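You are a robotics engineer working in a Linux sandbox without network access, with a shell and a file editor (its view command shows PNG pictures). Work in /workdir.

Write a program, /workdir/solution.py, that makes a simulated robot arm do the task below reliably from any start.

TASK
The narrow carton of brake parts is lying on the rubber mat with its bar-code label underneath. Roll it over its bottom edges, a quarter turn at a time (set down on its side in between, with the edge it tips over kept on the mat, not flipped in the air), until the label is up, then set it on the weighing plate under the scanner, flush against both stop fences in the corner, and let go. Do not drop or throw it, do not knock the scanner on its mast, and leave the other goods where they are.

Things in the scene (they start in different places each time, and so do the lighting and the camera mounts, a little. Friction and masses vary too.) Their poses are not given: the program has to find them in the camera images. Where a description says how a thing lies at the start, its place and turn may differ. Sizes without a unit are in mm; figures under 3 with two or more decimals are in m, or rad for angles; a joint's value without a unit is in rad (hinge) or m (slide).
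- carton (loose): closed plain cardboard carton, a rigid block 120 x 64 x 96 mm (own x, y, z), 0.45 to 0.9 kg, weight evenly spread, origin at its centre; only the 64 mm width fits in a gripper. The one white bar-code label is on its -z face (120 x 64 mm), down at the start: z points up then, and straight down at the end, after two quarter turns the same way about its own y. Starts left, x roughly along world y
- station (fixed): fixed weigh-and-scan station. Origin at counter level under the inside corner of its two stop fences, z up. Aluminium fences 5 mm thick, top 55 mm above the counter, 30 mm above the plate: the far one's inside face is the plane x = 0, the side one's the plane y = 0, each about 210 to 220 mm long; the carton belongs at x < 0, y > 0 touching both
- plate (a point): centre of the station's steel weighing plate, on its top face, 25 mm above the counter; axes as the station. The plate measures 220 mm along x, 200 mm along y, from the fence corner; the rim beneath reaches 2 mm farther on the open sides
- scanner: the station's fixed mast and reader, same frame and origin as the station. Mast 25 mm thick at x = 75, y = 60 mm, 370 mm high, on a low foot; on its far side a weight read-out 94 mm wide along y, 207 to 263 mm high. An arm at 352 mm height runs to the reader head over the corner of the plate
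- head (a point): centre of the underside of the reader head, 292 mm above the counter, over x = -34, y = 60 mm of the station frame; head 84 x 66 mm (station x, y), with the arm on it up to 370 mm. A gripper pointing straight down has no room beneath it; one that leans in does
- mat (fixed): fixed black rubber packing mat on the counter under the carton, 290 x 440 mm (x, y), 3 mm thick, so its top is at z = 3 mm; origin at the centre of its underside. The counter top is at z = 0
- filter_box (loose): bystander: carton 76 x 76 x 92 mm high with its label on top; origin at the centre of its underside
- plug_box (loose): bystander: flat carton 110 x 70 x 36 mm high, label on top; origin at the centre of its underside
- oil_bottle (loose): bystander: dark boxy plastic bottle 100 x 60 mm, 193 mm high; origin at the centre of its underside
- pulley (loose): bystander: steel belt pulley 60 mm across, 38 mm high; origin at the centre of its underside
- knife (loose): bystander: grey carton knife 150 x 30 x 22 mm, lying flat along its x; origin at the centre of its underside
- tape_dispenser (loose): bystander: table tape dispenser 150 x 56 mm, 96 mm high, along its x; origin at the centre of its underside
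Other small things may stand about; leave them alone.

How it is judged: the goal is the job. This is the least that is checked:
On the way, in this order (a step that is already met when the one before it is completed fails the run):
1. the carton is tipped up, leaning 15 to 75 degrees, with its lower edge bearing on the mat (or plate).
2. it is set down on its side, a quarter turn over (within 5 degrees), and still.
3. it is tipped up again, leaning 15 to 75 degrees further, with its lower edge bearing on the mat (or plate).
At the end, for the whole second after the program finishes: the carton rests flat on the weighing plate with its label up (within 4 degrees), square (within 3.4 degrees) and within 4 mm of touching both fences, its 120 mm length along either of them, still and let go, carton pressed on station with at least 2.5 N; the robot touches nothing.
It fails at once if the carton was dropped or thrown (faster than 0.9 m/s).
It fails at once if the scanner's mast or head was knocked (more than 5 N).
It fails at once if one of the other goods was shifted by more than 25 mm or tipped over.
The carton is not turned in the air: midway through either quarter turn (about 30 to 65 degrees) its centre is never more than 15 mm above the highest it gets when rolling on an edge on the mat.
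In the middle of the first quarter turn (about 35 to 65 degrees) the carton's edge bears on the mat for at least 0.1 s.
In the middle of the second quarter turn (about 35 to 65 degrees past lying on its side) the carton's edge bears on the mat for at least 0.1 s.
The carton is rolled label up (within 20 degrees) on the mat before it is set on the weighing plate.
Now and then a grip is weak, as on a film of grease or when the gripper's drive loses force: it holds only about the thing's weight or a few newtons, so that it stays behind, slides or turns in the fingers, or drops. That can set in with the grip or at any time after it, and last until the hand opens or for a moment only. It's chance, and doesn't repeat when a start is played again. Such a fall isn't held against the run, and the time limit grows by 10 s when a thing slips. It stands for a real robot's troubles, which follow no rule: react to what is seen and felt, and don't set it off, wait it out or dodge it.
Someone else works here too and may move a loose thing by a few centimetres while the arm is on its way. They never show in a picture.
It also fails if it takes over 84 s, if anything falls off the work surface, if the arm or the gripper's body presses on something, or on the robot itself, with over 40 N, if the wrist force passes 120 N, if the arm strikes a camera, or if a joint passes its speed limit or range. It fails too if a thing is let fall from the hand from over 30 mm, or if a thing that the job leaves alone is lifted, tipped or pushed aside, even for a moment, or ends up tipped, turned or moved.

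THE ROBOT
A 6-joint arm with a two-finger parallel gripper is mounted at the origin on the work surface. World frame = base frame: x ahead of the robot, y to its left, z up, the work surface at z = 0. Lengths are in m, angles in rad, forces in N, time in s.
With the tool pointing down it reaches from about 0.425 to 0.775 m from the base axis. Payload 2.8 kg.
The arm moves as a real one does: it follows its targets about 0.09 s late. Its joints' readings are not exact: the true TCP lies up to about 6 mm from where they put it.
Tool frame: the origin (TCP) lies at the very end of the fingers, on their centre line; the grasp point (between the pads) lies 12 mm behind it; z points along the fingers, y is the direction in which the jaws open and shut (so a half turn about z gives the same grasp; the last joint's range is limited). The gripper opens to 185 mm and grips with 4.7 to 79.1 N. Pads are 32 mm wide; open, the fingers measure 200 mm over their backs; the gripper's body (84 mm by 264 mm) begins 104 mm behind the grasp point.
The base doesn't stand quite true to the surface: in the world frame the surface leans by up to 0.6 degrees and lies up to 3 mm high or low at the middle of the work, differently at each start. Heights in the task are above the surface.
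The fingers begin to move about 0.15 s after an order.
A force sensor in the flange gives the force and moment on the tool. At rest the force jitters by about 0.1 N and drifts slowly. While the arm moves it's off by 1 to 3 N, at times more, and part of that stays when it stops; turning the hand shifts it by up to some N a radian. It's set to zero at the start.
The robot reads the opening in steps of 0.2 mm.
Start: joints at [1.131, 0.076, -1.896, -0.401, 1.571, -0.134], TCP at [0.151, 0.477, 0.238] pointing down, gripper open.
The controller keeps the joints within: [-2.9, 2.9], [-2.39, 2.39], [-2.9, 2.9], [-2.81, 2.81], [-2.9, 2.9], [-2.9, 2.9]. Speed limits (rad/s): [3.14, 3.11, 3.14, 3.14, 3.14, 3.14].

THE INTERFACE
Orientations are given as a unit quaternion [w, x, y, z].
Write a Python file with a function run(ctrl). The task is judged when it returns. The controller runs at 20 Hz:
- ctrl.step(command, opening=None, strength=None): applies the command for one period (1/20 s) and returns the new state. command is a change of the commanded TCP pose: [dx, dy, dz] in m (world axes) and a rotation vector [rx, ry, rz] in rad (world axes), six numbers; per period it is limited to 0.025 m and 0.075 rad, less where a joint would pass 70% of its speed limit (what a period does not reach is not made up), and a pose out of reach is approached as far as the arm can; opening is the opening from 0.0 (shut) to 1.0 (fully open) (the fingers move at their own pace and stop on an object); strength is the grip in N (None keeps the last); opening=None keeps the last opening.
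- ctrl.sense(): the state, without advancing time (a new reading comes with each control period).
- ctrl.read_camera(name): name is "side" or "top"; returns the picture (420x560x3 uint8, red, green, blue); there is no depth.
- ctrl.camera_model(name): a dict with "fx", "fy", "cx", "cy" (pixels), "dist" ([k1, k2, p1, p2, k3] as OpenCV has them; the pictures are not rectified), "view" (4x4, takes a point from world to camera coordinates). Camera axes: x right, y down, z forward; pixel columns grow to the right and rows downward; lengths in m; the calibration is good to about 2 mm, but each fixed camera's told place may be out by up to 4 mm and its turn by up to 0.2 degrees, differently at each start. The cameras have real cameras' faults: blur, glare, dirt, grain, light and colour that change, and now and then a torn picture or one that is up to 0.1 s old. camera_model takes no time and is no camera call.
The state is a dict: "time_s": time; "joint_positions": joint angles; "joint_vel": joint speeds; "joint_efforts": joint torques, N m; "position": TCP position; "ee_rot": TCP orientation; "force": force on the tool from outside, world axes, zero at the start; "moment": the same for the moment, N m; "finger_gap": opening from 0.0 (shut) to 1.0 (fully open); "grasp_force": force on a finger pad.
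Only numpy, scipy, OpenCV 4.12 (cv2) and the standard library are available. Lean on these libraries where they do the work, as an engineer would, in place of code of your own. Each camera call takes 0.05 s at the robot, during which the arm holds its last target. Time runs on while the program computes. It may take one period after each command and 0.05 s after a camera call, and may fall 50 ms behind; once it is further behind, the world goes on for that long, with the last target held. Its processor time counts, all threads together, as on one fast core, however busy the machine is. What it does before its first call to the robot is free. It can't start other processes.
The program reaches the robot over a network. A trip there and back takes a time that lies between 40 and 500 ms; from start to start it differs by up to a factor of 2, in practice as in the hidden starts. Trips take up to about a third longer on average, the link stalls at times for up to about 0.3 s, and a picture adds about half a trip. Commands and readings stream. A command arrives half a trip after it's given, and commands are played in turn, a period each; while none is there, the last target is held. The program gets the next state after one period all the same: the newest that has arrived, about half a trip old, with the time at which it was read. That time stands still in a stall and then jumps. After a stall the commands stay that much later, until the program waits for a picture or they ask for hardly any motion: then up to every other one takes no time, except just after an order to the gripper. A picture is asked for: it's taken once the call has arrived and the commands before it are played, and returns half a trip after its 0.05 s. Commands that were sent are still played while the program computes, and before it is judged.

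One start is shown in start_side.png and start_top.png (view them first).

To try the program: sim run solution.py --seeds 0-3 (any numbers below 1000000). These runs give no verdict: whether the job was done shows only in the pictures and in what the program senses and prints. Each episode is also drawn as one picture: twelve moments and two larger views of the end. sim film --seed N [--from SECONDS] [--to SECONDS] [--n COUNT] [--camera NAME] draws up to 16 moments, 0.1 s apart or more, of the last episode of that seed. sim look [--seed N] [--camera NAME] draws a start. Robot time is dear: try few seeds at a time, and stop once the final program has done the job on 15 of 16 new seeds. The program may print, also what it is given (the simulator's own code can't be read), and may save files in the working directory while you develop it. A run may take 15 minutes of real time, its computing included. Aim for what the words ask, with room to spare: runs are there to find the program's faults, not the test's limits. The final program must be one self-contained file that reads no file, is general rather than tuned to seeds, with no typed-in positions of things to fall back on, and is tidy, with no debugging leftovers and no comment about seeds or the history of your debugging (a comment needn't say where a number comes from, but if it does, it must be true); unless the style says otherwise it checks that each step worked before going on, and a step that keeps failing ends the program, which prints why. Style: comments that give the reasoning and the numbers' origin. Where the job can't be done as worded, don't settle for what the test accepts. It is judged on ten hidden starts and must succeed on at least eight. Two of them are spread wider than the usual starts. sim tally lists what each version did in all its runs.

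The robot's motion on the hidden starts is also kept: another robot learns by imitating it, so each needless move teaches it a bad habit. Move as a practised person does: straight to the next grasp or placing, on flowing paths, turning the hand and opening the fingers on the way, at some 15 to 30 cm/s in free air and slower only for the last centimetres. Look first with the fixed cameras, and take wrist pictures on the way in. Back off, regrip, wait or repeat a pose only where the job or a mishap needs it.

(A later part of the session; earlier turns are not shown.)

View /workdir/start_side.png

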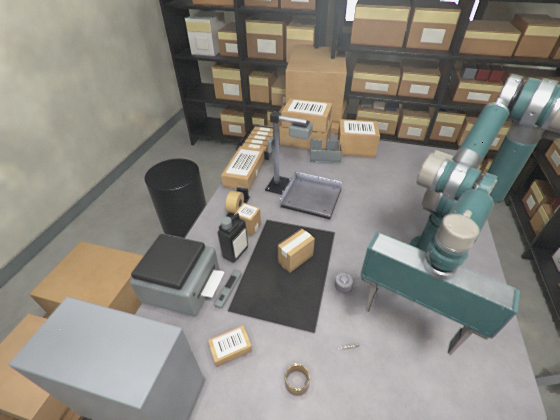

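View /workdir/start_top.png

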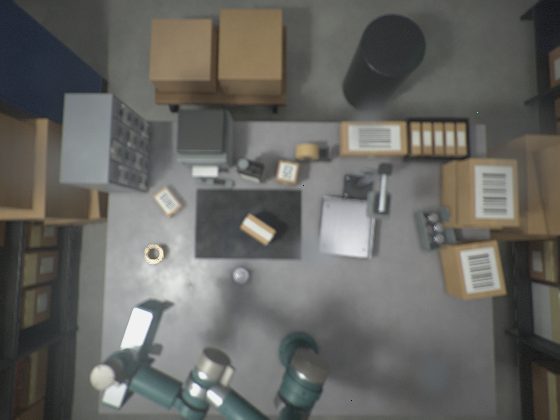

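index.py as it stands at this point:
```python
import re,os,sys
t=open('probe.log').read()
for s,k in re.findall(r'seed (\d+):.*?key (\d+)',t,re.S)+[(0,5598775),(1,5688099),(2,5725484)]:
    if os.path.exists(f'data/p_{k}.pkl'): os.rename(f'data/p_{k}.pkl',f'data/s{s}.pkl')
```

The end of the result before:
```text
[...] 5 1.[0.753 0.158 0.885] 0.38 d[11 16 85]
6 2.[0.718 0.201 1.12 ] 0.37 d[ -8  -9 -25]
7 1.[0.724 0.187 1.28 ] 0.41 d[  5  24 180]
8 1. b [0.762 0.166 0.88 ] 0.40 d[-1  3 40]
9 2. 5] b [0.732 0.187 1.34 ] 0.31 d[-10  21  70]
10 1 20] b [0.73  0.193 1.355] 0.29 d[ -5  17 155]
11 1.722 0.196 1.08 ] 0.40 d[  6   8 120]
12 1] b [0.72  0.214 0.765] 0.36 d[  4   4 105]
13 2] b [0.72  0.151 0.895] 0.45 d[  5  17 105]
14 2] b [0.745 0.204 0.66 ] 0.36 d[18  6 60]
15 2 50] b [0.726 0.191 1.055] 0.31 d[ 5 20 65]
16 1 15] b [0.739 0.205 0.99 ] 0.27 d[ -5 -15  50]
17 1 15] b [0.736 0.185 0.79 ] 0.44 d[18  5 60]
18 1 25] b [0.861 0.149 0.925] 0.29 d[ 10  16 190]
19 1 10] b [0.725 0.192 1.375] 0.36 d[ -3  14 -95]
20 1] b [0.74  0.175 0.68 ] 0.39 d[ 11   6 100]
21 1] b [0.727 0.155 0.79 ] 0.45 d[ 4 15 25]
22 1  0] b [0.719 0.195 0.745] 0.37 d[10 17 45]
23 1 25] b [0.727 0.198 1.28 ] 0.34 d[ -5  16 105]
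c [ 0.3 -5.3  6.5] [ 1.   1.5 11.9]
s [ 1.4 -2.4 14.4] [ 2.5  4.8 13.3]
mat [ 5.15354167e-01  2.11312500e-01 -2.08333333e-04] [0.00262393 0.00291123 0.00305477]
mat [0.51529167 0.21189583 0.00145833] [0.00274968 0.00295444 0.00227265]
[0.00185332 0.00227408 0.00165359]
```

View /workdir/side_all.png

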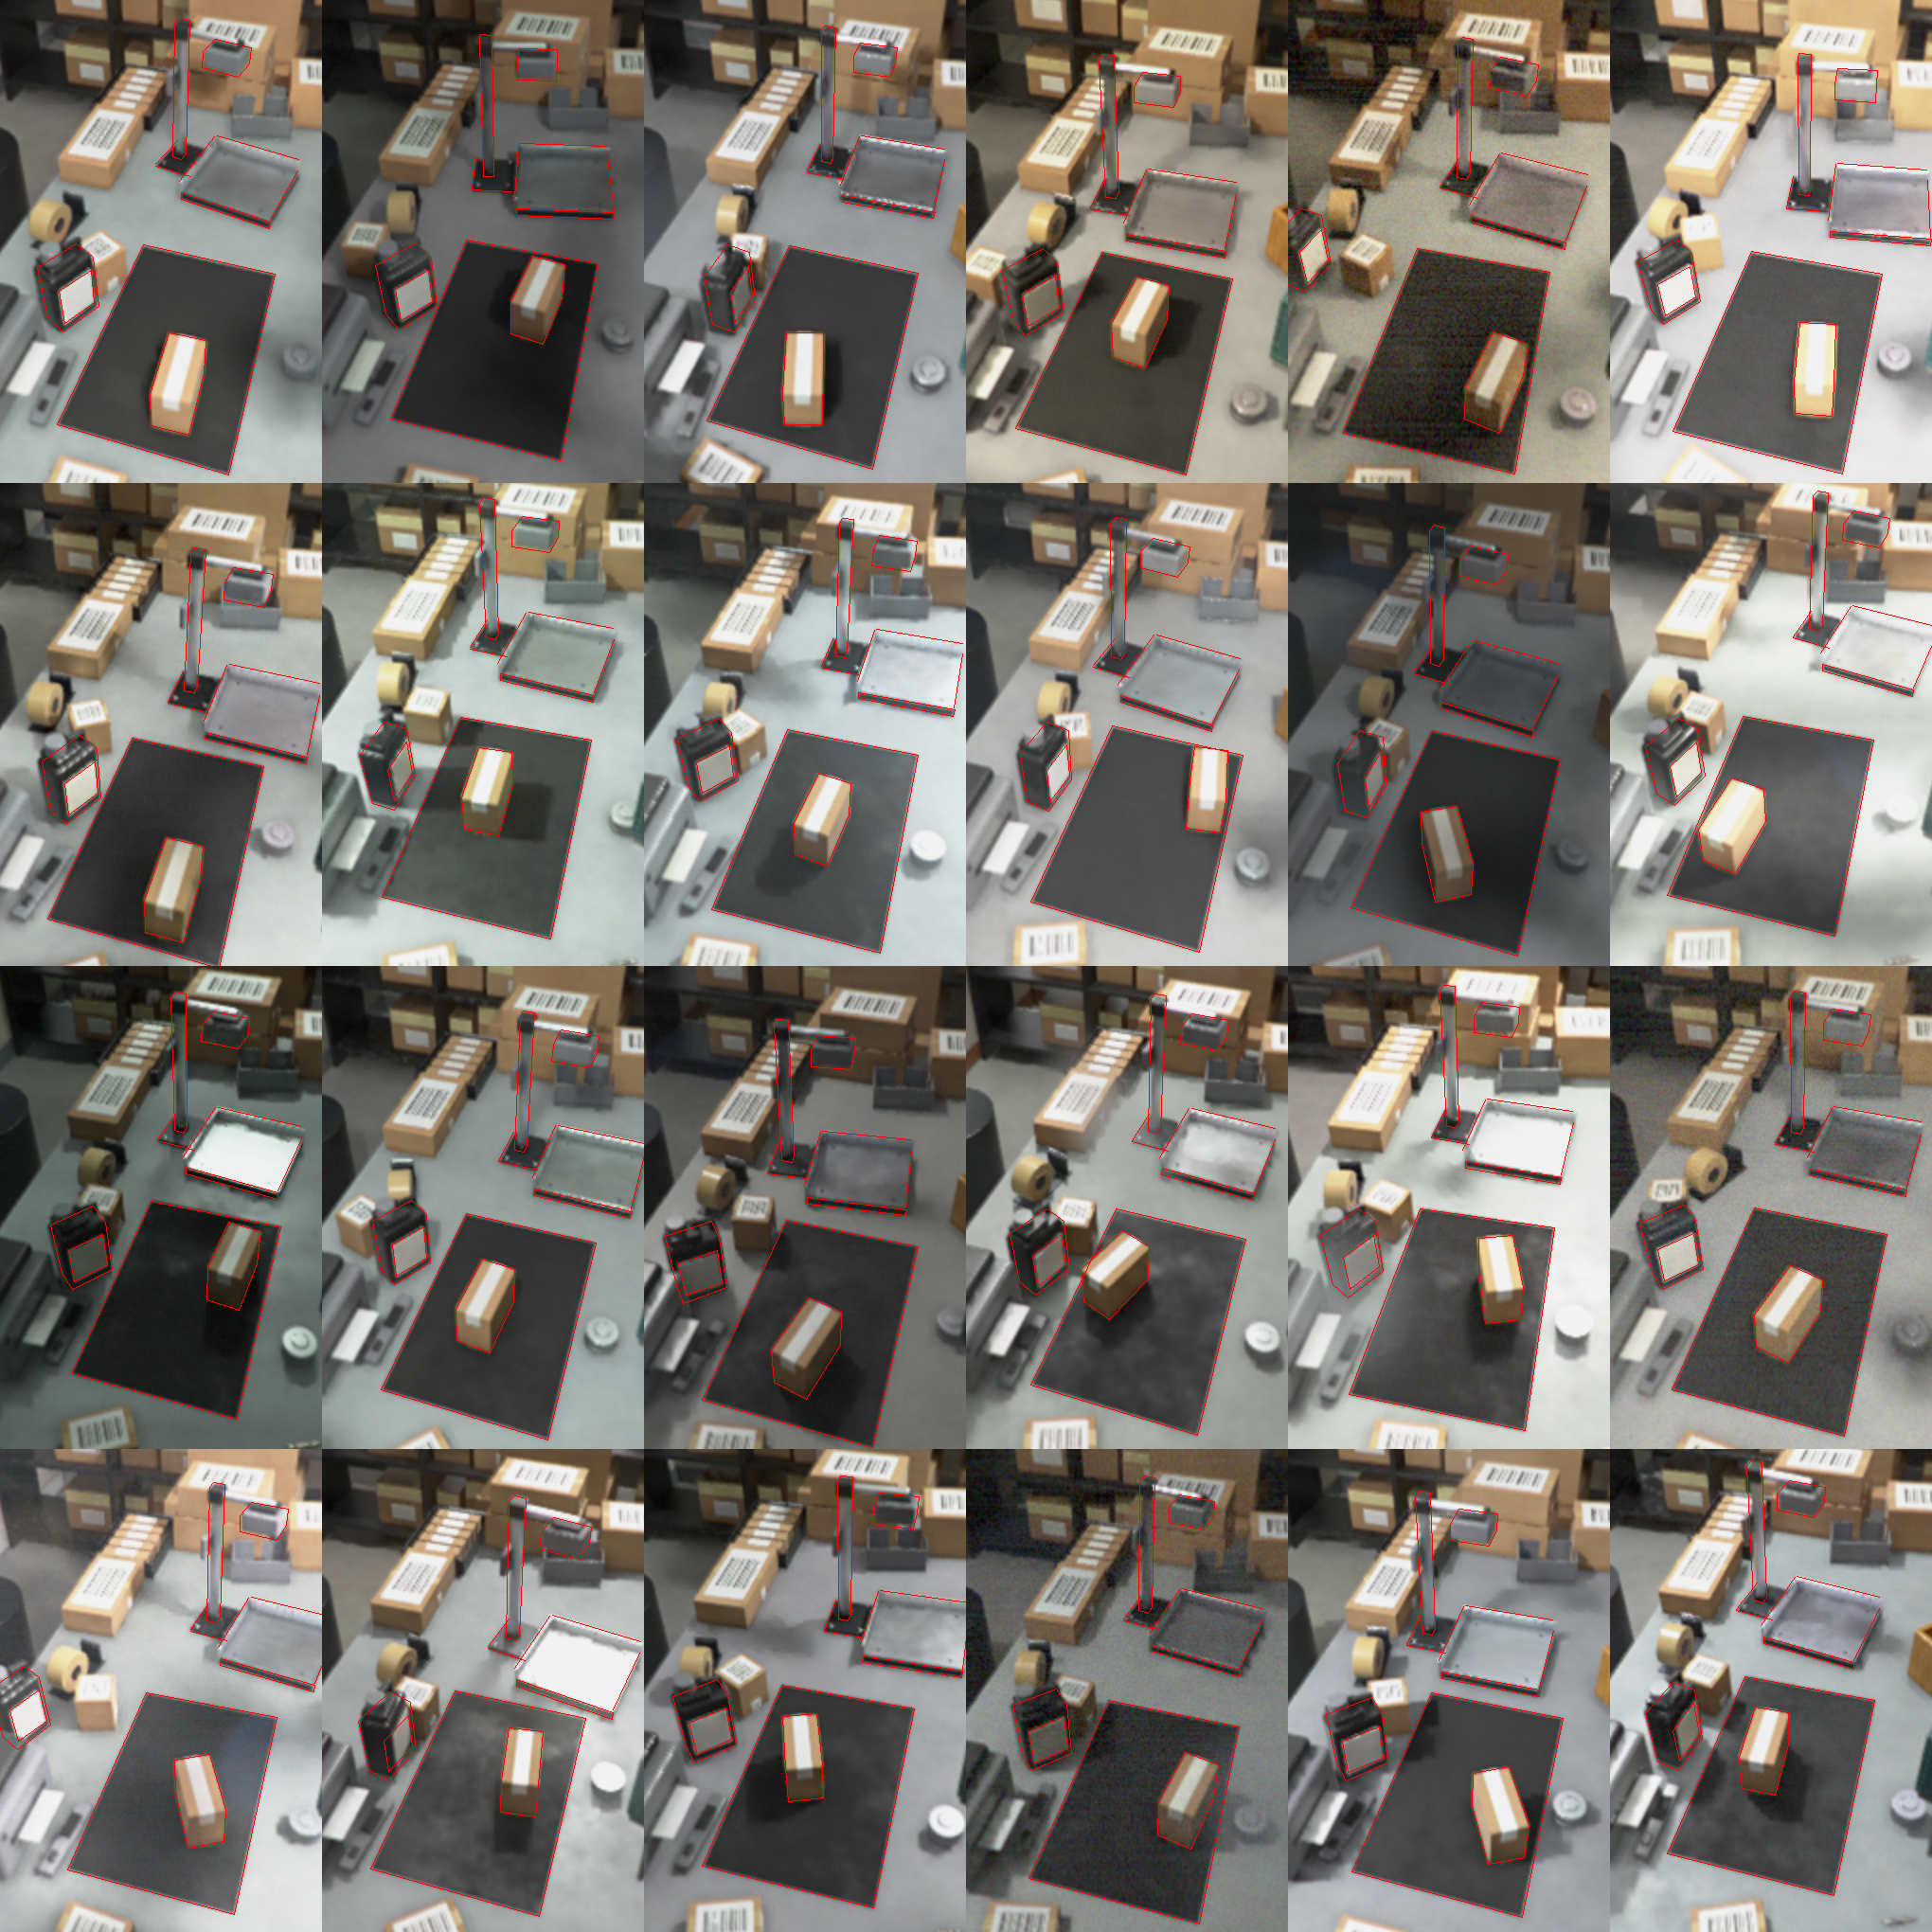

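```bash
cd /workdir; sed -i '/GAMMA/d;/^import os/d' vis.py; cat > mot.py <<'E'
from scipy.interpolate import BSpline
DT=.05
def hand_rotation(pose):
    return Rotation.from_euler("ZY",[pose[3],pose[4]+np.pi])
def tcp_of(pose): return pose[:3]+hand_rotation(pose).apply([0,0,.012])
class Arm:
    def __init__(self,ctrl):
        self.ctrl=ctrl; self.state=ctrl.sense()
        self.tcp=np.array(self.state['position']); self.rot=Rotation.from_quat(np.roll(self.state['ee_rot'],-1))
        j=self.rot.apply([0,1,0])
        self.pose=np.array([*(self.tcp-self.rot.apply([0,0,.012])),np.arctan2(-j[0],j[1]),0])
    def step(self,pose=None,gap=None,grip=None):
        if pose is not None: self.pose=np.array(pose)
        tcp,rot=tcp_of(self.pose),hand_rotation(self.pose)
        self.state=self.ctrl.step(np.r_[tcp-self.tcp,(rot*self.rot.inv()).as_rotvec()],None if gap is None else gap/.185,grip)
        self.tcp,self.rot=tcp,rot
    def wait(self,n):
        for _ in range(n): self.step()
    def move(self,*via,speed=.28):
        pts=np.array([self.pose,*via]);k=min(2,len(pts)-1)
        path=BSpline(np.r_[[0]*k,np.linspace(0,1,len(pts)-k+1),[1]*k],pts,k)(np.linspace(0,1,200))
        d=np.diff(path,axis=0)
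        c=np.r_[0,np.cumsum(np.maximum(np.linalg.norm(d[:,:3],axis=1)/speed,np.linalg.norm(d[:,3:],axis=1)/1.1))]
        v=np.convolve(np.ones(int(c[-1]/DT)+1),np.hanning(9)[1:-1]);s=np.cumsum(v)/v.sum()*c[-1]
        for x in s: self.step([np.interp(x,c,p) for p in path.T])
E
cat > logger.py <<'E'

import pickle as _pk
class _Log:
    def __init__(s,c): s.c=c;s.L=[];s.I=[];s.cmd=np.array(c.sense()['position'])
    def step(s,cmd,opening=None,strength=None):
        import sys
        st=s.c.step(cmd,opening,strength);s.cmd=s.cmd+cmd[:3]
        f=sys._getframe(1);names=[]
        while f and f.f_code.co_name!='run': names.append(f.f_code.co_name);f=f.f_back
        s.L.append(dict(st,cmd=s.cmd,o=opening,g=strength,tag='<'.join(names[1:3])));return st
    def sense(s): return s.c.sense()
    def camera_model(s,n): return s.c.camera_model(n)
    def read_camera(s,n):
        im=s.c.read_camera(n);s.I.append((n,im,s.c.sense()));return im
_run=run
def run(ctrl):
    l=_Log(ctrl);cam={n:ctrl.camera_model(n) for n in('side','top')}
    k=int(abs(cam['side']['view'][0][3])*1e7);print('key',k)
    try: _run(l)
    finally: _pk.dump(dict(L=l.L,I=l.I,cam=cam,X=globals().get('_X')),open(f'/workdir/data/r_{k}.pkl','wb'))
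E
cat > exp.py <<'E'
def run(ctrl):
    cams={n:Camera(ctrl.camera_model(n)) for n in('top','side')}
    look=lambda:[ctrl.read_camera(n) for n in cams]
    V=[View(c,[ctrl.read_camera(n)]) for n,c in cams.items()]
    cm=carton_model(LYING,MAT_TOP)
    p,_=search(V,cm,CARD,(.516,.21,-np.pi/2),(.15,.22,.9),(.008,.008,.15),2)
    p=np.mean([refine([v],cm,CARD,p)[0] for v in V],0);print(p)
    a=Arm(ctrl);f=turn(p[2])[:,0];j=turn(p[2])[:,1];D=lambda v:np.r_[v,0,0]
    g=np.array([p[0],p[1],.066,p[2],-np.pi/4])-D(f*.01)
    a.step(gap=.12);a.move(g+D(-f*.07+UP*.07));look();a.move(g);a.wait(3);look()
    a.step(gap=0,grip=60);a.wait(25)
    g=a.pose
    a.move(g+D(UP*.01));a.wait(6)
    for i in range(60):
        a.step(a.pose-D(UP*.0004))
        if a.state['force'][2]>20:break
    a.wait(5);a.move(g);a.wait(4)
    piv=np.array([p[0],p[1],.003])+f*.06;off=np.zeros(3)
    v=np.convolve(np.ones(42),np.hanning(12));TH=np.cumsum(v)/v.sum()*np.pi/2
    for th in TH:
        off+=np.clip((a.state['force']-UP*6)*2e-5,-.001,.001)
        a.step([*(piv+off+Rotation.from_rotvec(j*th).apply(g[:3]-piv)),g[3],g[4]+th])
    print(off)
    a.wait(6);a.step(gap=.1);a.wait(10);look()
    c=piv+f*.048;g=np.array([*(c-f*.018+UP*.065),g[3],-np.pi/4]);a.move(g);a.wait(2);look()
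    a.step(gap=0,grip=60);a.wait(20);piv=piv+f*.096;off*=0
    for th in TH:
        off+=np.clip((a.state['force']-UP*6)*2e-5,-.001,.001)
        a.step([*(piv+off+Rotation.from_rotvec(j*th).apply(g[:3]-piv)),g[3],g[4]+th])
    print(off)
    a.wait(6);look();a.step(gap=.1);a.wait(10)
E
cat > go.sh <<'E'
# usage: go.sh file seeds
sim run $1 --seeds $2 > run.log; cat run.log
python3 - <<'P'
import re,os
for s,k in re.findall(r'seed (\d+):.*?key (\d+)',open('run.log').read(),re.S):
    if os.path.exists(f'data/r_{k}.pkl'): os.rename(f'data/r_{k}.pkl',f'data/run{s}.pkl')
P
E
cat > show.py <<'E'
import pickle,sys,numpy as np
from scipy.spatial.transform import Rotation
d=pickle.load(open(f'data/run{sys.argv[1]}.pkl','rb'));t0,t1,k=map(float,sys.argv[2:5])
F=lambda v,f='%6.1f':' '.join(f%x for x in v)
for s in d['L'][::int(k)]:
    if t0<=s['time_s']<=t1:
        R=Rotation.from_quat(np.roll(s['ee_rot'],-1)).as_matrix();j=R[:,1];f=np.cross(j,[0,0,1]);B=np.array([f,j,[0,0,1]])
        print('%5.2f'%s['time_s'],F(s['position']*1e3),'e',F(B@(s['cmd']-s['position'])*1e3,'%5.1f'),'L%4.0f'%np.degrees(np.arctan2(-R[:,2]@f,-R[2,2])),'F',F(B@s['force'],'%5.1f'),'M',F(B@s['moment'],'%5.2f'),'g%5.1f %2.0f'%(s['finger_gap']*185,s['grasp_force']),s['tag'][:16],'' if s['o'] is None else 'O')
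E
cat vis.py mot.py exp.py logger.py > e1.py; bash go.sh e1.py 0; python3 show.py 0 3 40 2
```

```text
seed 0: ran (19.63 s, 0.07 s of it while the program computed)
  peaks (forces smoothed over 0.04 s; joint_speed as a share of its limit): {'wrist_N': 45.89, 'joint_speed': 0.45}
  printed:
    key 5598775
    [ 0.4835      0.32925    -1.52829633]
    [-0.00384285  0.00221195  0.0006932 ]
    [-0.00324986  0.00102407 -0.00239834]
seed 0 drawn, picture: /workdir/pics/film_25_0.png
1 run
 3.27  484.0  331.7   58.7 e   0.9  -0.6  -1.2 L -45 F   2.7  -3.0  -6.2 M -0.03  1.06 -0.04 g120.1  0  O
 3.38  483.7  331.4   58.4 e   0.7  -0.3  -0.9 L -45 F   3.0  -3.4  -6.3 M -0.02  1.07 -0.05 g120.1  0 wait 
 3.48  483.7  331.4   58.4 e   0.6  -0.2  -0.9 L -45 F   2.8  -3.4  -6.1 M -0.03  1.06 -0.06 g114.7  0 wait 
 3.58  483.7  331.3   58.4 e   0.5  -0.3  -0.9 L -45 F   2.7  -3.6  -6.3 M -0.04  1.06 -0.06 g 98.0  0 wait 
 3.67  483.7  331.3   58.4 e   0.5  -0.3  -0.9 L -45 F   2.5  -3.6  -6.4 M -0.04  1.06 -0.06 g 79.5  0 wait 
 3.77  483.8  331.2   58.3 e   0.4  -0.3  -0.8 L -45 F   1.5  -2.0 -10.3 M  0.03  2.05  0.03 g 63.8 60 wait 
 3.88  483.7  331.2   58.3 e   0.4  -0.3  -0.8 L -45 F   1.9  -2.8  -8.8 M  0.09  1.72  0.09 g 63.8 60 wait 
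 3.98  483.7  331.1   58.3 e   0.4  -0.3  -0.8 L -45 F   1.9  -2.7  -8.6 M  0.08  1.72  0.10 g 63.8 60 wait 
 4.08  483.7  331.1   58.3 e   0.4  -0.3  -0.8 L -45 F   1.7  -2.9  -8.6 M  0.09  1.73  0.10 g 63.8 60 wait 
 4.17  483.7  331.2   58.3 e   0.4  -0.3  -0.8 L -45 F   1.6  -2.9  -8.6 M  0.10  1.72  0.09 g 63.8 60 wait 
 4.28  483.7  331.2   58.3 e   0.4  -0.3  -0.8 L -45 F   1.7  -2.8  -8.6 M  0.09  1.74  0.09 g 63.8 60 wait 
 4.38  483.7  331.1   58.3 e   0.4  -0.3  -0.8 L -45 F   1.8  -2.7  -8.6 M  0.08  1.73  0.10 g 63.8 60 wait 
 4.47  483.7  331.2   58.3 e   0.4  -0.3  -0.8 L -45 F   1.5  -2.8  -8.8 M  0.08  1.72  0.09 g 63.8 60 wait 
 4.58  483.7  331.2   58.3 e   0.4  -0.3  -0.4 L -45 F   1.7  -2.9  -8.8 M  0.09  1.72  0.09 g 63.8 60 move 
 4.67  483.7  331.1   58.3 e   0.4  -0.3   2.9 L -45 F   2.1  -2.7 -10.7 M  0.12  1.93  0.13 g 63.8 60 move 
 4.78  483.3  330.8   59.5 e   0.1   0.1   6.4 L -45 F   3.1  -3.2 -12.9 M  0.05  2.26  0.01 g 63.8 60 move 
 4.88  481.9  329.5   62.9 e  -1.2   1.6   4.6 L -45 F   3.7  -4.2 -13.7 M -0.09  2.18 -0.13 g 63.8 60 move 
 4.97  483.1  330.6   67.1 e  -0.2   0.4   0.4 L -45 F   3.0  -3.8 -12.7 M  0.00  2.13 -0.05 g 63.8 60 wait 
 5.08  483.6  331.0   68.2 e   0.3  -0.1  -0.7 L -45 F   3.2  -3.5 -13.0 M -0.02  2.17 -0.04 g 63.8 60 wait 
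 5.17  483.5  330.9   68.3 e   0.2  -0.0  -0.8 L -45 F   3.3  -4.1 -12.9 M -0.05  2.17 -0.06 g 63.8 60 wait 
 5.28  483.6  331.0   68.4 e   0.3  -0.1  -1.7 L -45 F   3.3  -3.8 -12.7 M -0.02  2.16 -0.05 g 63.8 60  
 5.38  483.6  331.1   68.5 e   0.3  -0.2  -2.5 L -45 F   2.9  -3.7 -12.8 M -0.03  2.17 -0.05 g 63.8 60  
 5.47  483.6  331.0   68.4 e   0.3  -0.2  -3.3 L -45 F   3.1  -3.8 -12.9 M -0.03  2.17 -0.05 g 63.8 60  
 5.58  483.8  331.3   68.4 e   0.5  -0.4  -4.1 L -45 F   3.0  -3.8 -12.5 M -0.04  2.13 -0.06 g 63.8 60  
 5.67  484.5  331.8   67.7 e   1.0  -1.1  -4.2 L -45 F   3.1  -3.4 -12.3 M -0.05  2.16 -0.05 g 63.8 60  
 5.78  484.8  332.1   66.5 e   1.3  -1.4  -3.8 L -45 F   3.1  -3.6 -12.3 M -0.04  2.18 -0.06 g 63.8 60  
 5.88  484.8  332.2   65.3 e   1.4  -1.5  -3.4 L -45 F   2.8  -3.0 -12.1 M -0.02  2.17 -0.03 g 63.8 60  
 5.97  484.3  331.7   63.7 e   0.9  -0.9  -2.6 L -45 F   3.2  -3.3 -11.9 M -0.05  2.15 -0.06 g 63.8 60  
 6.08  484.0  331.4   62.5 e   0.6  -0.6  -2.2 L -45 F   2.2  -3.4 -12.4 M -0.03  2.19 -0.07 g 63.8 60  
 6.17  483.9  331.3   61.5 e   0.5  -0.4  -2.0 L -45 F   2.4  -3.3 -12.2 M -0.03  2.19 -0.06 g 63.8 60  
 6.28  483.8  331.3   60.6 e   0.5  -0.4  -1.9 L -45 F   2.6  -3.2 -12.5 M -0.01  2.18 -0.06 g 63.8 60  
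 6.38  483.8  331.2   59.8 e   0.4  -0.3  -1.9 L -45 F   2.4  -2.6 -12.5 M -0.01  2.18 -0.04 g 63.8 60  
 6.47  483.7  331.2   58.9 e   0.4  -0.3  -1.8 L -45 F   2.2  -3.4 -11.7 M -0.03  2.17 -0.04 g 63.8 60  
 6.58  483.8  331.2   58.3 e   0.4  -0.3  -2.0 L -45 F   2.8  -7.8  -0.9 M -0.91  0.16 -0.86 g 63.8 60  
 6.67  483.8  331.2   58.3 e   0.4  -0.3  -2.8 L -45 F   4.9 -12.0   6.0 M -1.77 -1.34 -1.58 g 63.8 60  
 6.78  483.8  331.2   58.2 e   0.4  -0.4  -3.5 L -45 F   6.5 -16.6  15.1 M -2.74 -3.18 -2.42 g 63.8 60  
 6.88  483.8  331.2   58.2 e   0.4  -0.4  -4.3 L -45 F   7.8 -21.3  24.1 M -3.71 -4.98 -3.24 g 63.8 60  
 6.97  483.8  331.3   58.2 e   0.5  -0.4  -4.3 L -45 F   8.8 -25.2  32.4 M -4.55 -6.60 -3.97 g 63.8 60 wait 
 7.08  483.8  331.2   58.2 e   0.5  -0.4  -4.2 L -45 F   9.2 -25.9  33.4 M -4.71 -6.87 -4.06 g 63.8 60 wait 
 7.17  483.8  331.2   58.2 e   0.5  -0.4  -4.1 L -45 F   9.1 -26.2  33.3 M -4.71 -6.88 -4.08 g 63.8 60 move 
 7.28  483.8  331.2   58.2 e   0.5  -0.4  -2.9 L -45 F   9.2 -26.0  33.3 M -4.72 -6.89 -4.10 g 63.8 60 move 
 7.38  483.8  331.3   58.2 e   0.5  -0.4  -1.2 L -45 F   9.3 -25.7  33.4 M -4.71 -6.87 -4.09 g 63.8 60 move 
 7.47  483.8  331.2   58.2 e   0.5  -0.4  -0.7 L -45 F   9.3 -26.0  33.4 M -4.72 -6.88 -4.10 g 63.8 60 move 
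 7.58  483.8  331.2   58.2 e   0.4  -0.4  -0.7 L -45 F   6.2 -22.5  31.2 M -4.02 -5.97 -3.52 g 63.8 60 wait 
 7.67  483.8  331.2   58.2 e   0.4  -0.4  -0.7 L -45 F   6.0 -22.0  31.0 M -3.94 -5.88 -3.44 g 63.8 60 wait 
 7.78  483.8  331.2   58.2 e   0.7  -1.3   0.3 L -45 F   5.7 -20.1  26.1 M -3.56 -5.04 -3.09 g 63.8 60  
 7.88  483.7  331.2   58.3 e   1.4  -1.9   1.3 L -45 F  -1.1  -5.1   0.9 M -0.75  0.37 -0.50 g 63.8 60  
 7.97  483.5  331.1   58.4 e   3.0  -1.8   2.7 L -45 F   0.6  -0.8  -6.0 M  0.45  1.01  0.56 g 63.8 60  
 8.07  483.4  330.1   59.6 e   5.3  -1.7   4.4 L -43 F  -0.1  -0.3  -4.2 M  0.46  0.30  0.52 g 63.8 60  
 8.18  483.5  327.6   62.3 e   7.3  -1.8   5.1 L -40 F  -0.7  -1.8  -2.4 M  0.42  0.18  0.40 g 63.8 60  
 8.28  483.6  323.5   66.2 e   8.1  -1.7   4.6 L -36 F  -1.4   0.1  -4.0 M  0.69  0.94  0.58 g 63.8 60  
 8.38  483.3  318.5   69.9 e   8.2  -1.2   3.8 L -32 F  -1.3  -1.8  -3.8 M  0.55  1.07  0.37 g 63.8 60  
 8.47  483.5  313.6   73.3 e   8.7  -1.2   2.9 L -28 F  -3.1  -1.5  -1.4 M  0.53  1.15  0.30 g 63.8 60  
 8.57  483.8  308.6   76.3 e   9.2  -1.4   2.1 L -23 F  -4.0  -1.7  -0.5 M  0.42  1.15  0.20 g 63.8 60  
 8.68  484.1  303.5   79.0 e   9.7  -1.6   1.2 L -19 F  -4.4  -1.5   2.0 M  0.36  1.13  0.16 g 63.8 60  
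 8.78  484.4  298.1   81.3 e  10.1  -1.7   0.5 L -15 F  -5.2  -0.6   4.4 M  0.29  1.15  0.09 g 63.8 60  
 8.88  484.7  292.6   83.1 e  10.3  -1.9  -0.3 L -10 F  -5.8  -2.3   4.5 M  0.33  1.25  0.08 g 63.8 60  
 8.97  485.1  286.9   84.6 e  10.5  -2.1  -1.1 L  -6 F  -4.3  -1.6   7.8 M  0.39  1.30  0.07 g 63.8 60  
 9.07  485.4  281.1   85.6 e  10.7  -2.2  -1.8 L  -2 F  -5.0  -1.4   7.9 M  0.58  1.44  0.05 g 63.8 60  
 9.18  485.7  275.2   86.2 e  10.7  -2.3  -2.5 L   3 F  -6.0  -0.2   8.0 M  0.90  1.65 -0.00 g 63.8 60  
 9.28  486.0  269.3   86.4 e  10.6  -2.4  -3.2 L   7 F  -6.2   0.6   8.7 M  1.15  1.76 -0.09 g 63.8 60  
 9.38  486.3  263.2   86.1 e  10.4  -2.4  -4.0 L  11 F  -5.6   0.1   6.4 M  0.98  1.58 -0.16 g 63.8 60  
 9.47  485.8  256.4   85.5 e   9.3  -1.6  -5.0 L  15 F  -2.4  -0.9   3.3 M  0.51  0.63 -0.12 g 63.8 60  
 9.57  486.0  250.4   84.4 e   9.0  -1.6  -6.0 L  20 F  -3.2  -1.6   4.9 M  0.44  0.67 -0.14 g 63.8 60  
 9.68  486.4  244.8   82.7 e   8.9  -1.8  -6.7 L  24 F  -0.3  -3.0  10.8 M -0.16  0.72  0.08 g 63.8 60  
 9.78  486.7  239.2   80.6 e   8.7  -2.1  -7.3 L  28 F   0.2  -4.7  13.5 M -0.51  0.88  0.24 g 63.8 60  
 9.88  487.0  233.7   78.2 e   8.4  -2.3  -7.8 L  32 F  -0.1  -3.9  14.0 M -0.17  1.09  0.08 g 63.8 60  
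 9.97  487.3  228.4   75.5 e   7.5  -2.5  -7.9 L  37 F  -2.5  -6.7   9.8 M -0.72  1.18  0.46 g 63.8 60  
10.07  487.4  223.8   72.6 e   5.6  -2.7  -7.2 L  41 F  -2.7  -4.0  11.9 M -0.41  1.53  0.23 g 63.8 60  
10.18  487.6  220.5   70.3 e   3.3  -2.9  -5.6 L  43 F  -1.5  -4.9  14.0 M -0.62  2.03  0.49 g 63.8 60  
10.28  487.7  219.5   69.7 e   2.5  -3.2  -4.8 L  45 F  -4.9  -7.3  20.8 M -1.28  2.81  0.76 g 63.8 60  
10.38  487.6  219.4   69.9 e   2.2  -3.3  -4.7 L  45 F  -4.3  -5.6  20.3 M -1.00  2.21  0.33 g 63.8 60 wait 
10.47  487.6  219.4   69.9 e   2.3  -3.2  -4.7 L  45 F  -3.3  -4.2  20.1 M -0.74  1.92  0.07 g 63.8 60 wait 
10.57  487.6  219.5   69.9 e   2.3  -3.2  -4.7 L  45 F  -3.3  -4.4  20.0 M -0.72  1.90  0.05 g 63.8 60 wait 
10.68  487.6  219.5   69.9 e   2.3  -3.2  -4.7 L  45 F  -3.4  -4.2  20.0 M -0.72  1.89  0.05 g 63.8 60  O
10.78  487.6  219.5   69.9 e   2.3  -3.2  -4.7 L  45 F  -3.4  -4.0  20.0 M -0.71  1.89  0.05 g 63.8 60 wait 
10.88  486.8  218.5   68.6 e   1.3  -2.4  -3.3 L  45 F   1.7  -3.6   6.8 M -0.14 -0.90  0.10 g 69.0  0 wait 
10.97  485.9  218.0   67.7 e   0.9  -1.4  -2.5 L  45 F   1.5  -3.0   6.1 M -0.13 -0.90  0.09 g 85.8  0 wait 
11.07  485.6  217.7   67.3 e   0.6  -1.1  -2.1 L  45 F   1.3  -3.4   5.9 M -0.13 -0.90  0.10 g 98.0  0 wait 
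11.18  485.4  217.6   67.0 e   0.5  -0.9  -1.8 L  45 F   1.6  -3.6   6.0 M -0.13 -0.89  0.10 g 99.7  0 wait 
11.50  484.8  217.4   66.1 e   0.2  -0.3  -1.0 L  45 F   1.3  -3.8   5.8 M -0.15 -0.89  0.11 g 99.9  0 move 
11.60  484.3  215.9   64.3 e  -1.8   0.4   0.1 L  45 F   2.0  -4.1   6.4 M -0.17 -0.94  0.12 g 99.9  0 move 
11.70  483.5  214.7   60.9 e  -4.0   1.5   2.4 L  42 F   2.8  -3.3   5.6 M -0.12 -0.97  0.09 g 99.9  0 move 
11.80  481.9  215.1   58.4 e  -4.5   3.2   3.9 L  37 F   1.4  -2.3   5.9 M -0.06 -0.80  0.04 g 99.9  0 move 
11.90  479.4  216.4   56.0 e  -4.1   5.9   5.3 L  31 F   1.4  -2.4   4.5 M -0.11 -0.70  0.07 g 99.9  0 move 
12.00  481.0  217.6   56.4 e  -3.9   4.6   4.0 L  25 F   1.3  -2.9   3.8 M -0.08 -0.55  0.05 g 99.9  0 move 
12.10  481.7  218.4   55.9 e  -4.0   4.1   3.8 L  19 F   0.4  -3.6   2.7 M -0.12 -0.43  0.04 g 99.9  0 move 
12.20  481.9  219.0   55.1 e  -4.2   4.2   4.1 L  12 F   0.3  -3.5   2.9 M -0.11 -0.28  0.04 g 99.9  0 move 
12.30  482.1  219.6   54.5 e  -4.4   4.2   4.3 L   6 F  -0.4  -3.9   0.6 M -0.10 -0.15  0.02 g 99.9  0 move 
12.40  482.5  220.2   54.4 e  -4.6   4.0   4.1 L  -0 F  -0.3  -4.6  -1.6 M -0.11 -0.02  0.01 g 99.9  0 move 
12.50  483.7  221.1   56.3 e  -4.6   3.1   2.0 L  -6 F  -0.8  -3.0  -0.8 M -0.07  0.15 -0.00 g 99.9  0 move 
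12.60  484.2  221.9   56.8 e  -4.7   2.8   1.5 L -12 F  -0.4  -3.0  -1.4 M -0.09  0.29 -0.01 g 99.9  0 move 
12.70  484.4  222.7   56.7 e  -4.9   2.9   1.8 L -19 F   1.3  -3.6  -2.7 M -0.08  0.46 -0.03 g 99.9  0 move 
12.80  484.6  223.4   56.7 e  -5.1   2.9   1.9 L -25 F   0.6  -3.4  -3.9 M -0.05  0.60 -0.02 g 99.9  0 move 
12.90  484.8  224.3   57.0 e  -5.3   2.8   2.0 L -31 F   1.8  -3.8  -4.9 M -0.06  0.73 -0.04 g 99.9  0 move 
13.00  485.2  225.5   57.4 e  -5.0   2.6   2.0 L -37 F   2.3  -3.1  -5.1 M -0.04  0.91 -0.05 g 99.9  0 move 
13.10  486.1  227.5   57.7 e  -3.2   1.7   1.9 L -42 F   1.0  -3.3  -7.2 M -0.02  1.09 -0.05 g 99.9  0 move 
13.20  486.7  228.9   57.5 e  -1.9   1.1   2.0 L -44 F   2.3  -3.6  -6.3 M -0.02  1.12 -0.03 g 99.9  0 wait 
13.53  487.2  229.5   58.9 e  -1.4   0.6   0.7 L -45 F   2.4  -4.3  -6.5 M -0.04  1.06 -0.08 g 99.9  0  O
13.63  487.4  230.2   59.2 e  -0.7   0.3   0.3 L -45 F   3.6  -3.9  -6.6 M -0.03  1.05 -0.05 g 99.9  0 wait 
13.73  487.5  230.6   59.4 e  -0.2   0.2   0.1 L -45 F   3.4  -3.4  -6.5 M -0.02  1.05 -0.06 g 94.8  0 wait 
13.83  487.5  230.9   59.5 e   0.1   0.1   0.0 L -45 F   3.5  -3.8  -6.6 M -0.03  1.06 -0.04 g 78.1  0 wait 
13.93  487.4  230.9   59.5 e   0.1   0.3  -0.0 L -45 F   6.0  -4.7 -10.3 M  0.02  1.57 -0.05 g 63.8 60 wait 
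14.03  487.4  230.9   59.5 e   0.1   0.3  -0.0 L -45 F   3.7  -4.6  -9.8 M -0.02  1.54 -0.15 g 63.8 60 wait 
14.13  487.4  230.9   59.6 e   0.1   0.3  -0.0 L -45 F   3.7  -4.9  -7.6 M -0.07  1.17 -0.28 g 64.0 30 wait 
14.23  487.4  231.0   59.6 e   0.1   0.3  -0.1 L -45 F   4.2  -5.8  -8.0 M -0.24  1.14 -0.41 g 64.0 20 wait 
14.33  487.5  231.0   59.8 e   0.2   0.2  -0.3 L -45 F   4.2  -6.4  -8.1 M -0.42  1.13 -0.53 g 64.0 20 wait 
14.43  487.5  231.1   60.0 e   0.2   0.2  -0.5 L -45 F   4.5  -6.1  -8.5 M -0.39  1.18 -0.49 g 64.0 20 wait 
14.53  487.5  231.1   60.1 e   0.2   0.2  -0.5 L -45 F   4.4  -6.3  -7.9 M -0.47  1.13 -0.53 g 64.0 20 wait 
14.63  487.6  231.1   60.1 e   0.4  -0.1  -1.1 L -45 F   4.5  -6.3  -8.3 M -0.40  1.18 -0.49 g 64.0 20  
14.73  487.5  231.1   60.1 e   1.1  -0.4  -1.2 L -45 F   4.4  -6.2  -8.6 M -0.40  1.20 -0.52 g 64.0 20  
14.83  488.8  232.5   61.2 e   4.5  -1.9  -1.1 L -44 F   3.9  -5.2  -7.9 M -0.37  1.07 -0.30 g 64.0 20  
14.93  488.8  232.8   62.0 e   8.3  -2.1   0.5 L -43 F   1.4  -2.7  -8.2 M -0.01  1.32  0.02 g 64.0 20  
15.03  488.8  230.3   64.3 e  10.4  -2.2   1.2 L -40 F   1.1  -2.5  -7.0 M  0.11  1.27  0.11 g 64.0 20  
15.13  489.0  225.8   67.7 e  10.8  -2.3   0.6 L -36 F  -0.1  -3.3  -6.3 M  0.25  1.16  0.20 g 64.0 20  
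15.23  489.2  220.4   71.1 e  10.7  -2.4  -0.3 L -32 F  -0.3  -0.6  -5.8 M  0.37  1.06  0.25 g 64.0 20  
15.33  489.5  214.9   74.0 e  10.7  -2.5  -1.0 L -28 F  -1.1  -1.8  -5.5 M  0.42  0.95  0.24 g 64.0 20  
15.43  489.8  209.4   76.2 e  10.8  -2.6  -1.6 L -23 F  -0.4  -0.6  -4.3 M  0.48  0.82  0.23 g 64.0 20  
15.53  490.1  203.7   78.1 e  10.8  -2.7  -2.1 L -19 F  -0.7  -1.1  -3.7 M  0.55  0.72  0.18 g 64.0 20  
15.63  490.3  198.1   79.5 e  11.0  -2.7  -2.6 L -15 F  -2.6  -1.4   0.6 M  0.14  0.67  0.05 g 63.8 60  
15.73  490.7  192.7   81.0 e  11.5  -3.0  -3.4 L -11 F  -3.7  -4.2   7.0 M -0.92  0.50 -0.17 g 63.8 60  
15.83  491.0  187.1   82.1 e  11.7  -3.3  -4.0 L  -6 F  -4.2  -7.1  11.0 M -1.47  0.55 -0.19 g 63.8 60  
15.93  491.4  181.3   82.8 e  11.8  -3.6  -4.7 L  -2 F  -5.0  -5.8  10.6 M -1.15  0.86 -0.09 g 63.8 60  
16.03  491.6  175.5   83.2 e  11.8  -3.9  -5.4 L   2 F  -4.4  -3.2  10.4 M -0.51  1.12 -0.02 g 63.8 60  
16.13  491.9  169.7   83.1 e  11.7  -4.0  -6.1 L   7 F  -5.0  -3.0   9.9 M -0.14  1.38 -0.02 g 63.8 60  
16.23  492.1  163.9   82.7 e  11.6  -4.1  -6.9 L  11 F  -5.9  -0.9   5.9 M  0.55  1.48 -0.14 g 63.8 60  
16.33  491.8  157.1   82.0 e  10.4  -3.6  -8.1 L  15 F  -3.5  -2.1   3.4 M  0.23  0.55 -0.08 g 63.8 60  
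16.40  491.9  153.2   81.2 e  11.9  -3.7  -9.6 L  18 F  -2.7  -3.2   4.4 M  0.20  0.61 -0.09 g 63.8 60  
16.53  492.8  145.7   78.8 e   9.7  -4.4 -10.0 L  23 F  -2.2  -9.4  12.8 M -1.99  1.59  0.77 g 63.8 60  
16.63  493.0  142.0   77.2 e  11.0  -4.9 -11.2 L  27 F  -1.6 -11.1  15.8 M -2.53  1.17  1.13 g 63.8 60  
16.73  493.0  136.9   74.9 e  10.9  -5.1 -11.8 L  31 F   0.5  -2.0  19.2 M -0.09  1.29 -0.07 g 63.8 60  
16.83  492.9  131.7   72.2 e   9.8  -4.8 -12.0 L  35 F  -1.5   4.2  14.6 M  1.64  1.39 -1.26 g 63.8 60  
16.93  493.0  126.9   69.2 e   7.6  -4.5 -11.0 L  39 F  -0.4   3.8  14.2 M  1.40  1.75 -1.26 g 63.8 60  
17.03  493.3  123.2   66.4 e   5.0  -4.4  -8.8 L  42 F  -1.8   1.6  18.3 M  0.91  2.45 -0.99 g 63.8 60  
17.13  493.5  121.1   64.7 e   3.0  -4.4  -6.8 L  44 F  -1.7   0.4  18.7 M  0.60  2.75 -0.73 g 63.8 60  
17.23  493.5  120.6   64.3 e   2.4  -4.4  -6.2 L  45 F  -2.4   2.4  14.5 M  1.08  2.12 -1.22 g 63.8 60 wait 
17.33  493.4  120.6   64.3 e   2.5  -4.3  -6.2 L  45 F  -1.0   3.1  14.4 M  1.24  1.72 -1.36 g 63.8 60 wait 
17.43  493.4  120.6   64.3 e   2.5  -4.3  -6.2 L  45 F  -0.4   3.3  14.4 M  1.27  1.66 -1.40 g 63.8 60 wait 
17.79  493.4  120.6   64.3 e   2.5  -4.3  -6.2 L  45 F  -0.4   3.1  14.3 M  1.26  1.64 -1.41 g 63.8 60  O
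17.89  493.4  120.6   64.3 e   2.5  -4.3  -6.2 L  45 F  -0.6   3.1  14.5 M  1.28  1.64 -1.40 g 63.8 60 wait 
17.99  491.9  119.9   62.8 e   1.8  -2.8  -4.7 L  45 F   2.0  -3.7   6.8 M -0.18 -0.95  0.12 g 69.0  0 wait 
18.09  491.4  119.6   62.1 e   1.6  -2.2  -4.0 L  45 F   1.4  -3.1   7.4 M -0.13 -0.86  0.09 g 85.8  0 wait 
18.19  490.8  119.2   61.0 e   1.2  -1.6  -2.8 L  45 F   1.9  -3.5   6.4 M -0.14 -0.90  0.10 g 98.0  0 wait 
18.29  490.5  118.7   60.1 e   0.7  -1.3  -2.0 L  45 F   1.8  -2.8   6.5 M -0.14 -0.89  0.09 g 99.7  0 wait
```

View /workdir/pics/film_25_0.png

```bash
cd /workdir; python3 show.py 0 0 3.3 2; python3 -c "
import pickle,cv2,numpy as np
I=pickle.load(open('data/run0.pkl','rb'))['I'][2:]
cv2.imwrite('a.png',cv2.resize(np.vstack([np.hstack([i[1][140:340,o:o+190,::-1] for i in I if i[0]==n]) for n,o in(('top',130),('side',200))]),None,fx=2,fy=2))"
```

View /workdir/a.png

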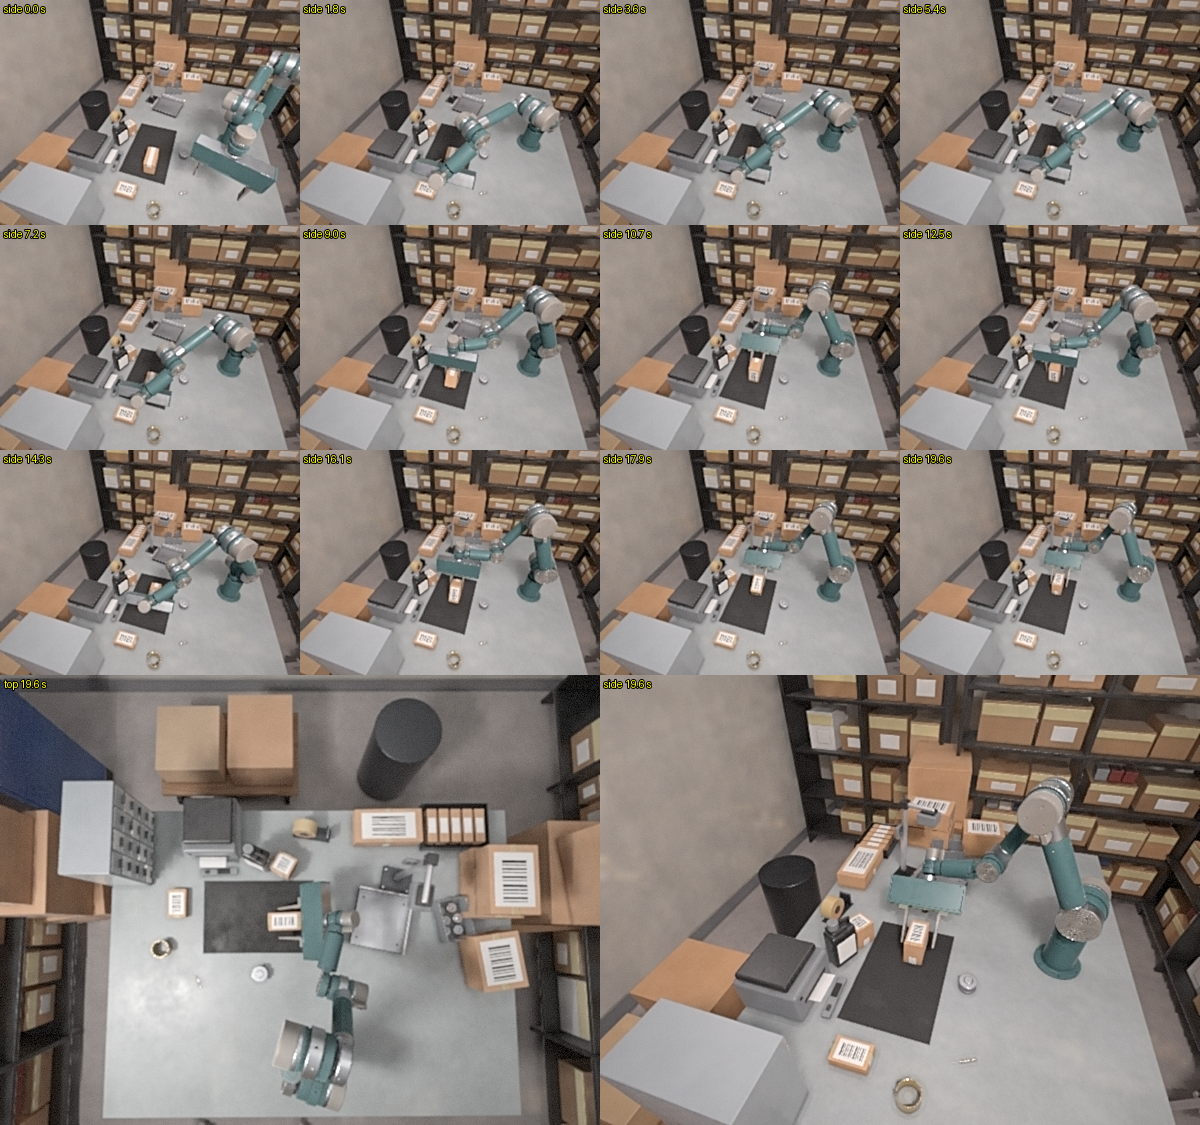

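```text
 0.33  150.3  476.4  237.7 e  -0.0   0.0   0.0 L  -0 F  -0.1  -0.1   0.1 M -0.01 -0.01 -0.00 g185.0  0  O
 0.42  150.3  476.4  237.9 e  -0.2   2.6  -1.0 L  -0 F   0.2  -0.0   0.3 M -0.00 -0.00 -0.01 g185.0  0 move 
 0.53  151.1  476.1  238.0 e  -1.2  14.6  -5.5 L  -0 F   0.6  -1.6   0.0 M -0.13 -0.03  0.00 g179.9  0 move 
 0.62  159.6  473.3  235.4 e  -2.6  29.0 -10.8 L  -1 F   1.2  -3.3   0.2 M -0.19 -0.07 -0.00 g163.0  0 move 
 0.72  179.8  469.1  229.2 e  -1.8  34.2 -13.2 L  -4 F   1.5  -2.3  -0.4 M -0.09  0.08 -0.02 g144.5  0 move 
 0.82  205.2  463.8  220.6 e  -0.3  34.3 -13.3 L  -7 F   0.7  -2.0  -0.8 M -0.02  0.18  0.00 g126.2  0 move 
 0.93  230.9  457.9  211.7 e   0.7  33.9 -12.9 L -11 F   0.6  -1.2  -2.8 M -0.01  0.27 -0.00 g120.8  0 move 
 1.02  256.4  452.1  203.0 e   1.6  33.8 -12.8 L -14 F  -0.9   0.2  -2.1 M -0.01  0.36 -0.00 g120.1  0 move 
 1.12  281.8  446.3  194.5 e   2.6  33.7 -12.7 L -18 F  -0.1  -2.0  -2.5 M -0.03  0.44 -0.00 g120.1  0 move 
 1.23  307.1  440.5  186.0 e   3.5  33.7 -12.7 L -21 F   1.1  -1.8  -3.3 M -0.03  0.50 -0.01 g120.1  0 move 
 1.32  332.6  434.7  177.6 e   4.4  33.6 -12.6 L -25 F   1.2  -3.4  -3.7 M -0.04  0.59 -0.03 g120.1  0 move 
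 1.43  358.0  428.9  169.2 e   5.4  33.5 -12.6 L -28 F   1.4  -2.4  -5.4 M -0.04  0.68 -0.02 g120.1  0 move 
 1.52  383.5  423.2  160.8 e   6.3  33.4 -12.6 L -32 F   1.1  -3.6  -3.9 M -0.06  0.76 -0.03 g120.1  0 move 
 1.62  409.0  417.5  152.5 e   7.2  33.3 -12.6 L -35 F   0.6  -2.9  -4.0 M -0.04  0.87 -0.04 g120.1  0 move 
 1.73  434.6  411.8  144.3 e   7.5  30.6 -11.9 L -39 F   1.1  -2.9  -6.1 M -0.04  0.94 -0.04 g120.1  0 move 
 1.82  458.5  406.7  136.2 e   5.9  19.3  -7.8 L -42 F   2.2  -2.2  -6.0 M  0.04  1.03  0.03 g120.1  0 move 
 1.93  474.5  403.6  129.5 e   3.1   5.8  -2.0 L -44 F   2.2  -0.8  -7.6 M  0.09  1.14  0.07 g120.1  0 move 
 2.25  479.9  401.2  127.7 e   2.2   0.5  -1.9 L -45 F   2.2  -4.1  -7.2 M -0.04  1.11 -0.07 g120.1  0 move 
 2.35  480.6  401.0  127.5 e  10.7  -0.2 -10.5 L -45 F   1.8  -3.8  -6.4 M -0.05  1.08 -0.06 g120.1  0 move 
 2.45  482.5  396.1  121.6 e  21.6  -2.0 -20.3 L -45 F   0.2  -3.4  -4.7 M -0.02  1.07 -0.05 g120.1  0 move 
 2.55  482.8  382.1  107.7 e  25.0  -1.7 -23.9 L -45 F   1.9  -3.2  -5.5 M -0.01  1.06 -0.04 g120.1  0 move 
 2.65  482.7  363.7   90.4 e  22.5  -0.7 -22.4 L -45 F   2.7  -3.2  -6.3 M -0.04  1.07 -0.06 g120.1  0 move 
 2.75  482.8  346.4   73.8 e  13.9   0.0 -14.5 L -45 F   2.7  -3.0  -7.4 M -0.04  1.05 -0.04 g120.1  0 move 
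 2.85  482.3  334.3   62.2 e   3.6   1.1  -4.7 L -45 F   4.9  -3.5  -7.2 M -0.04  1.07 -0.07 g120.1  0 move 
 2.95  482.7  330.9   58.5 e   0.1   0.7  -1.0 L -45 F   2.9  -2.9  -6.4 M -0.03  1.08 -0.06 g120.1  0 wait 
 3.27  484.0  331.7   58.7 e   0.9  -0.6  -1.2 L -45 F   2.7  -3.0  -6.2 M -0.03  1.06 -0.04 g120.1  0  O
```

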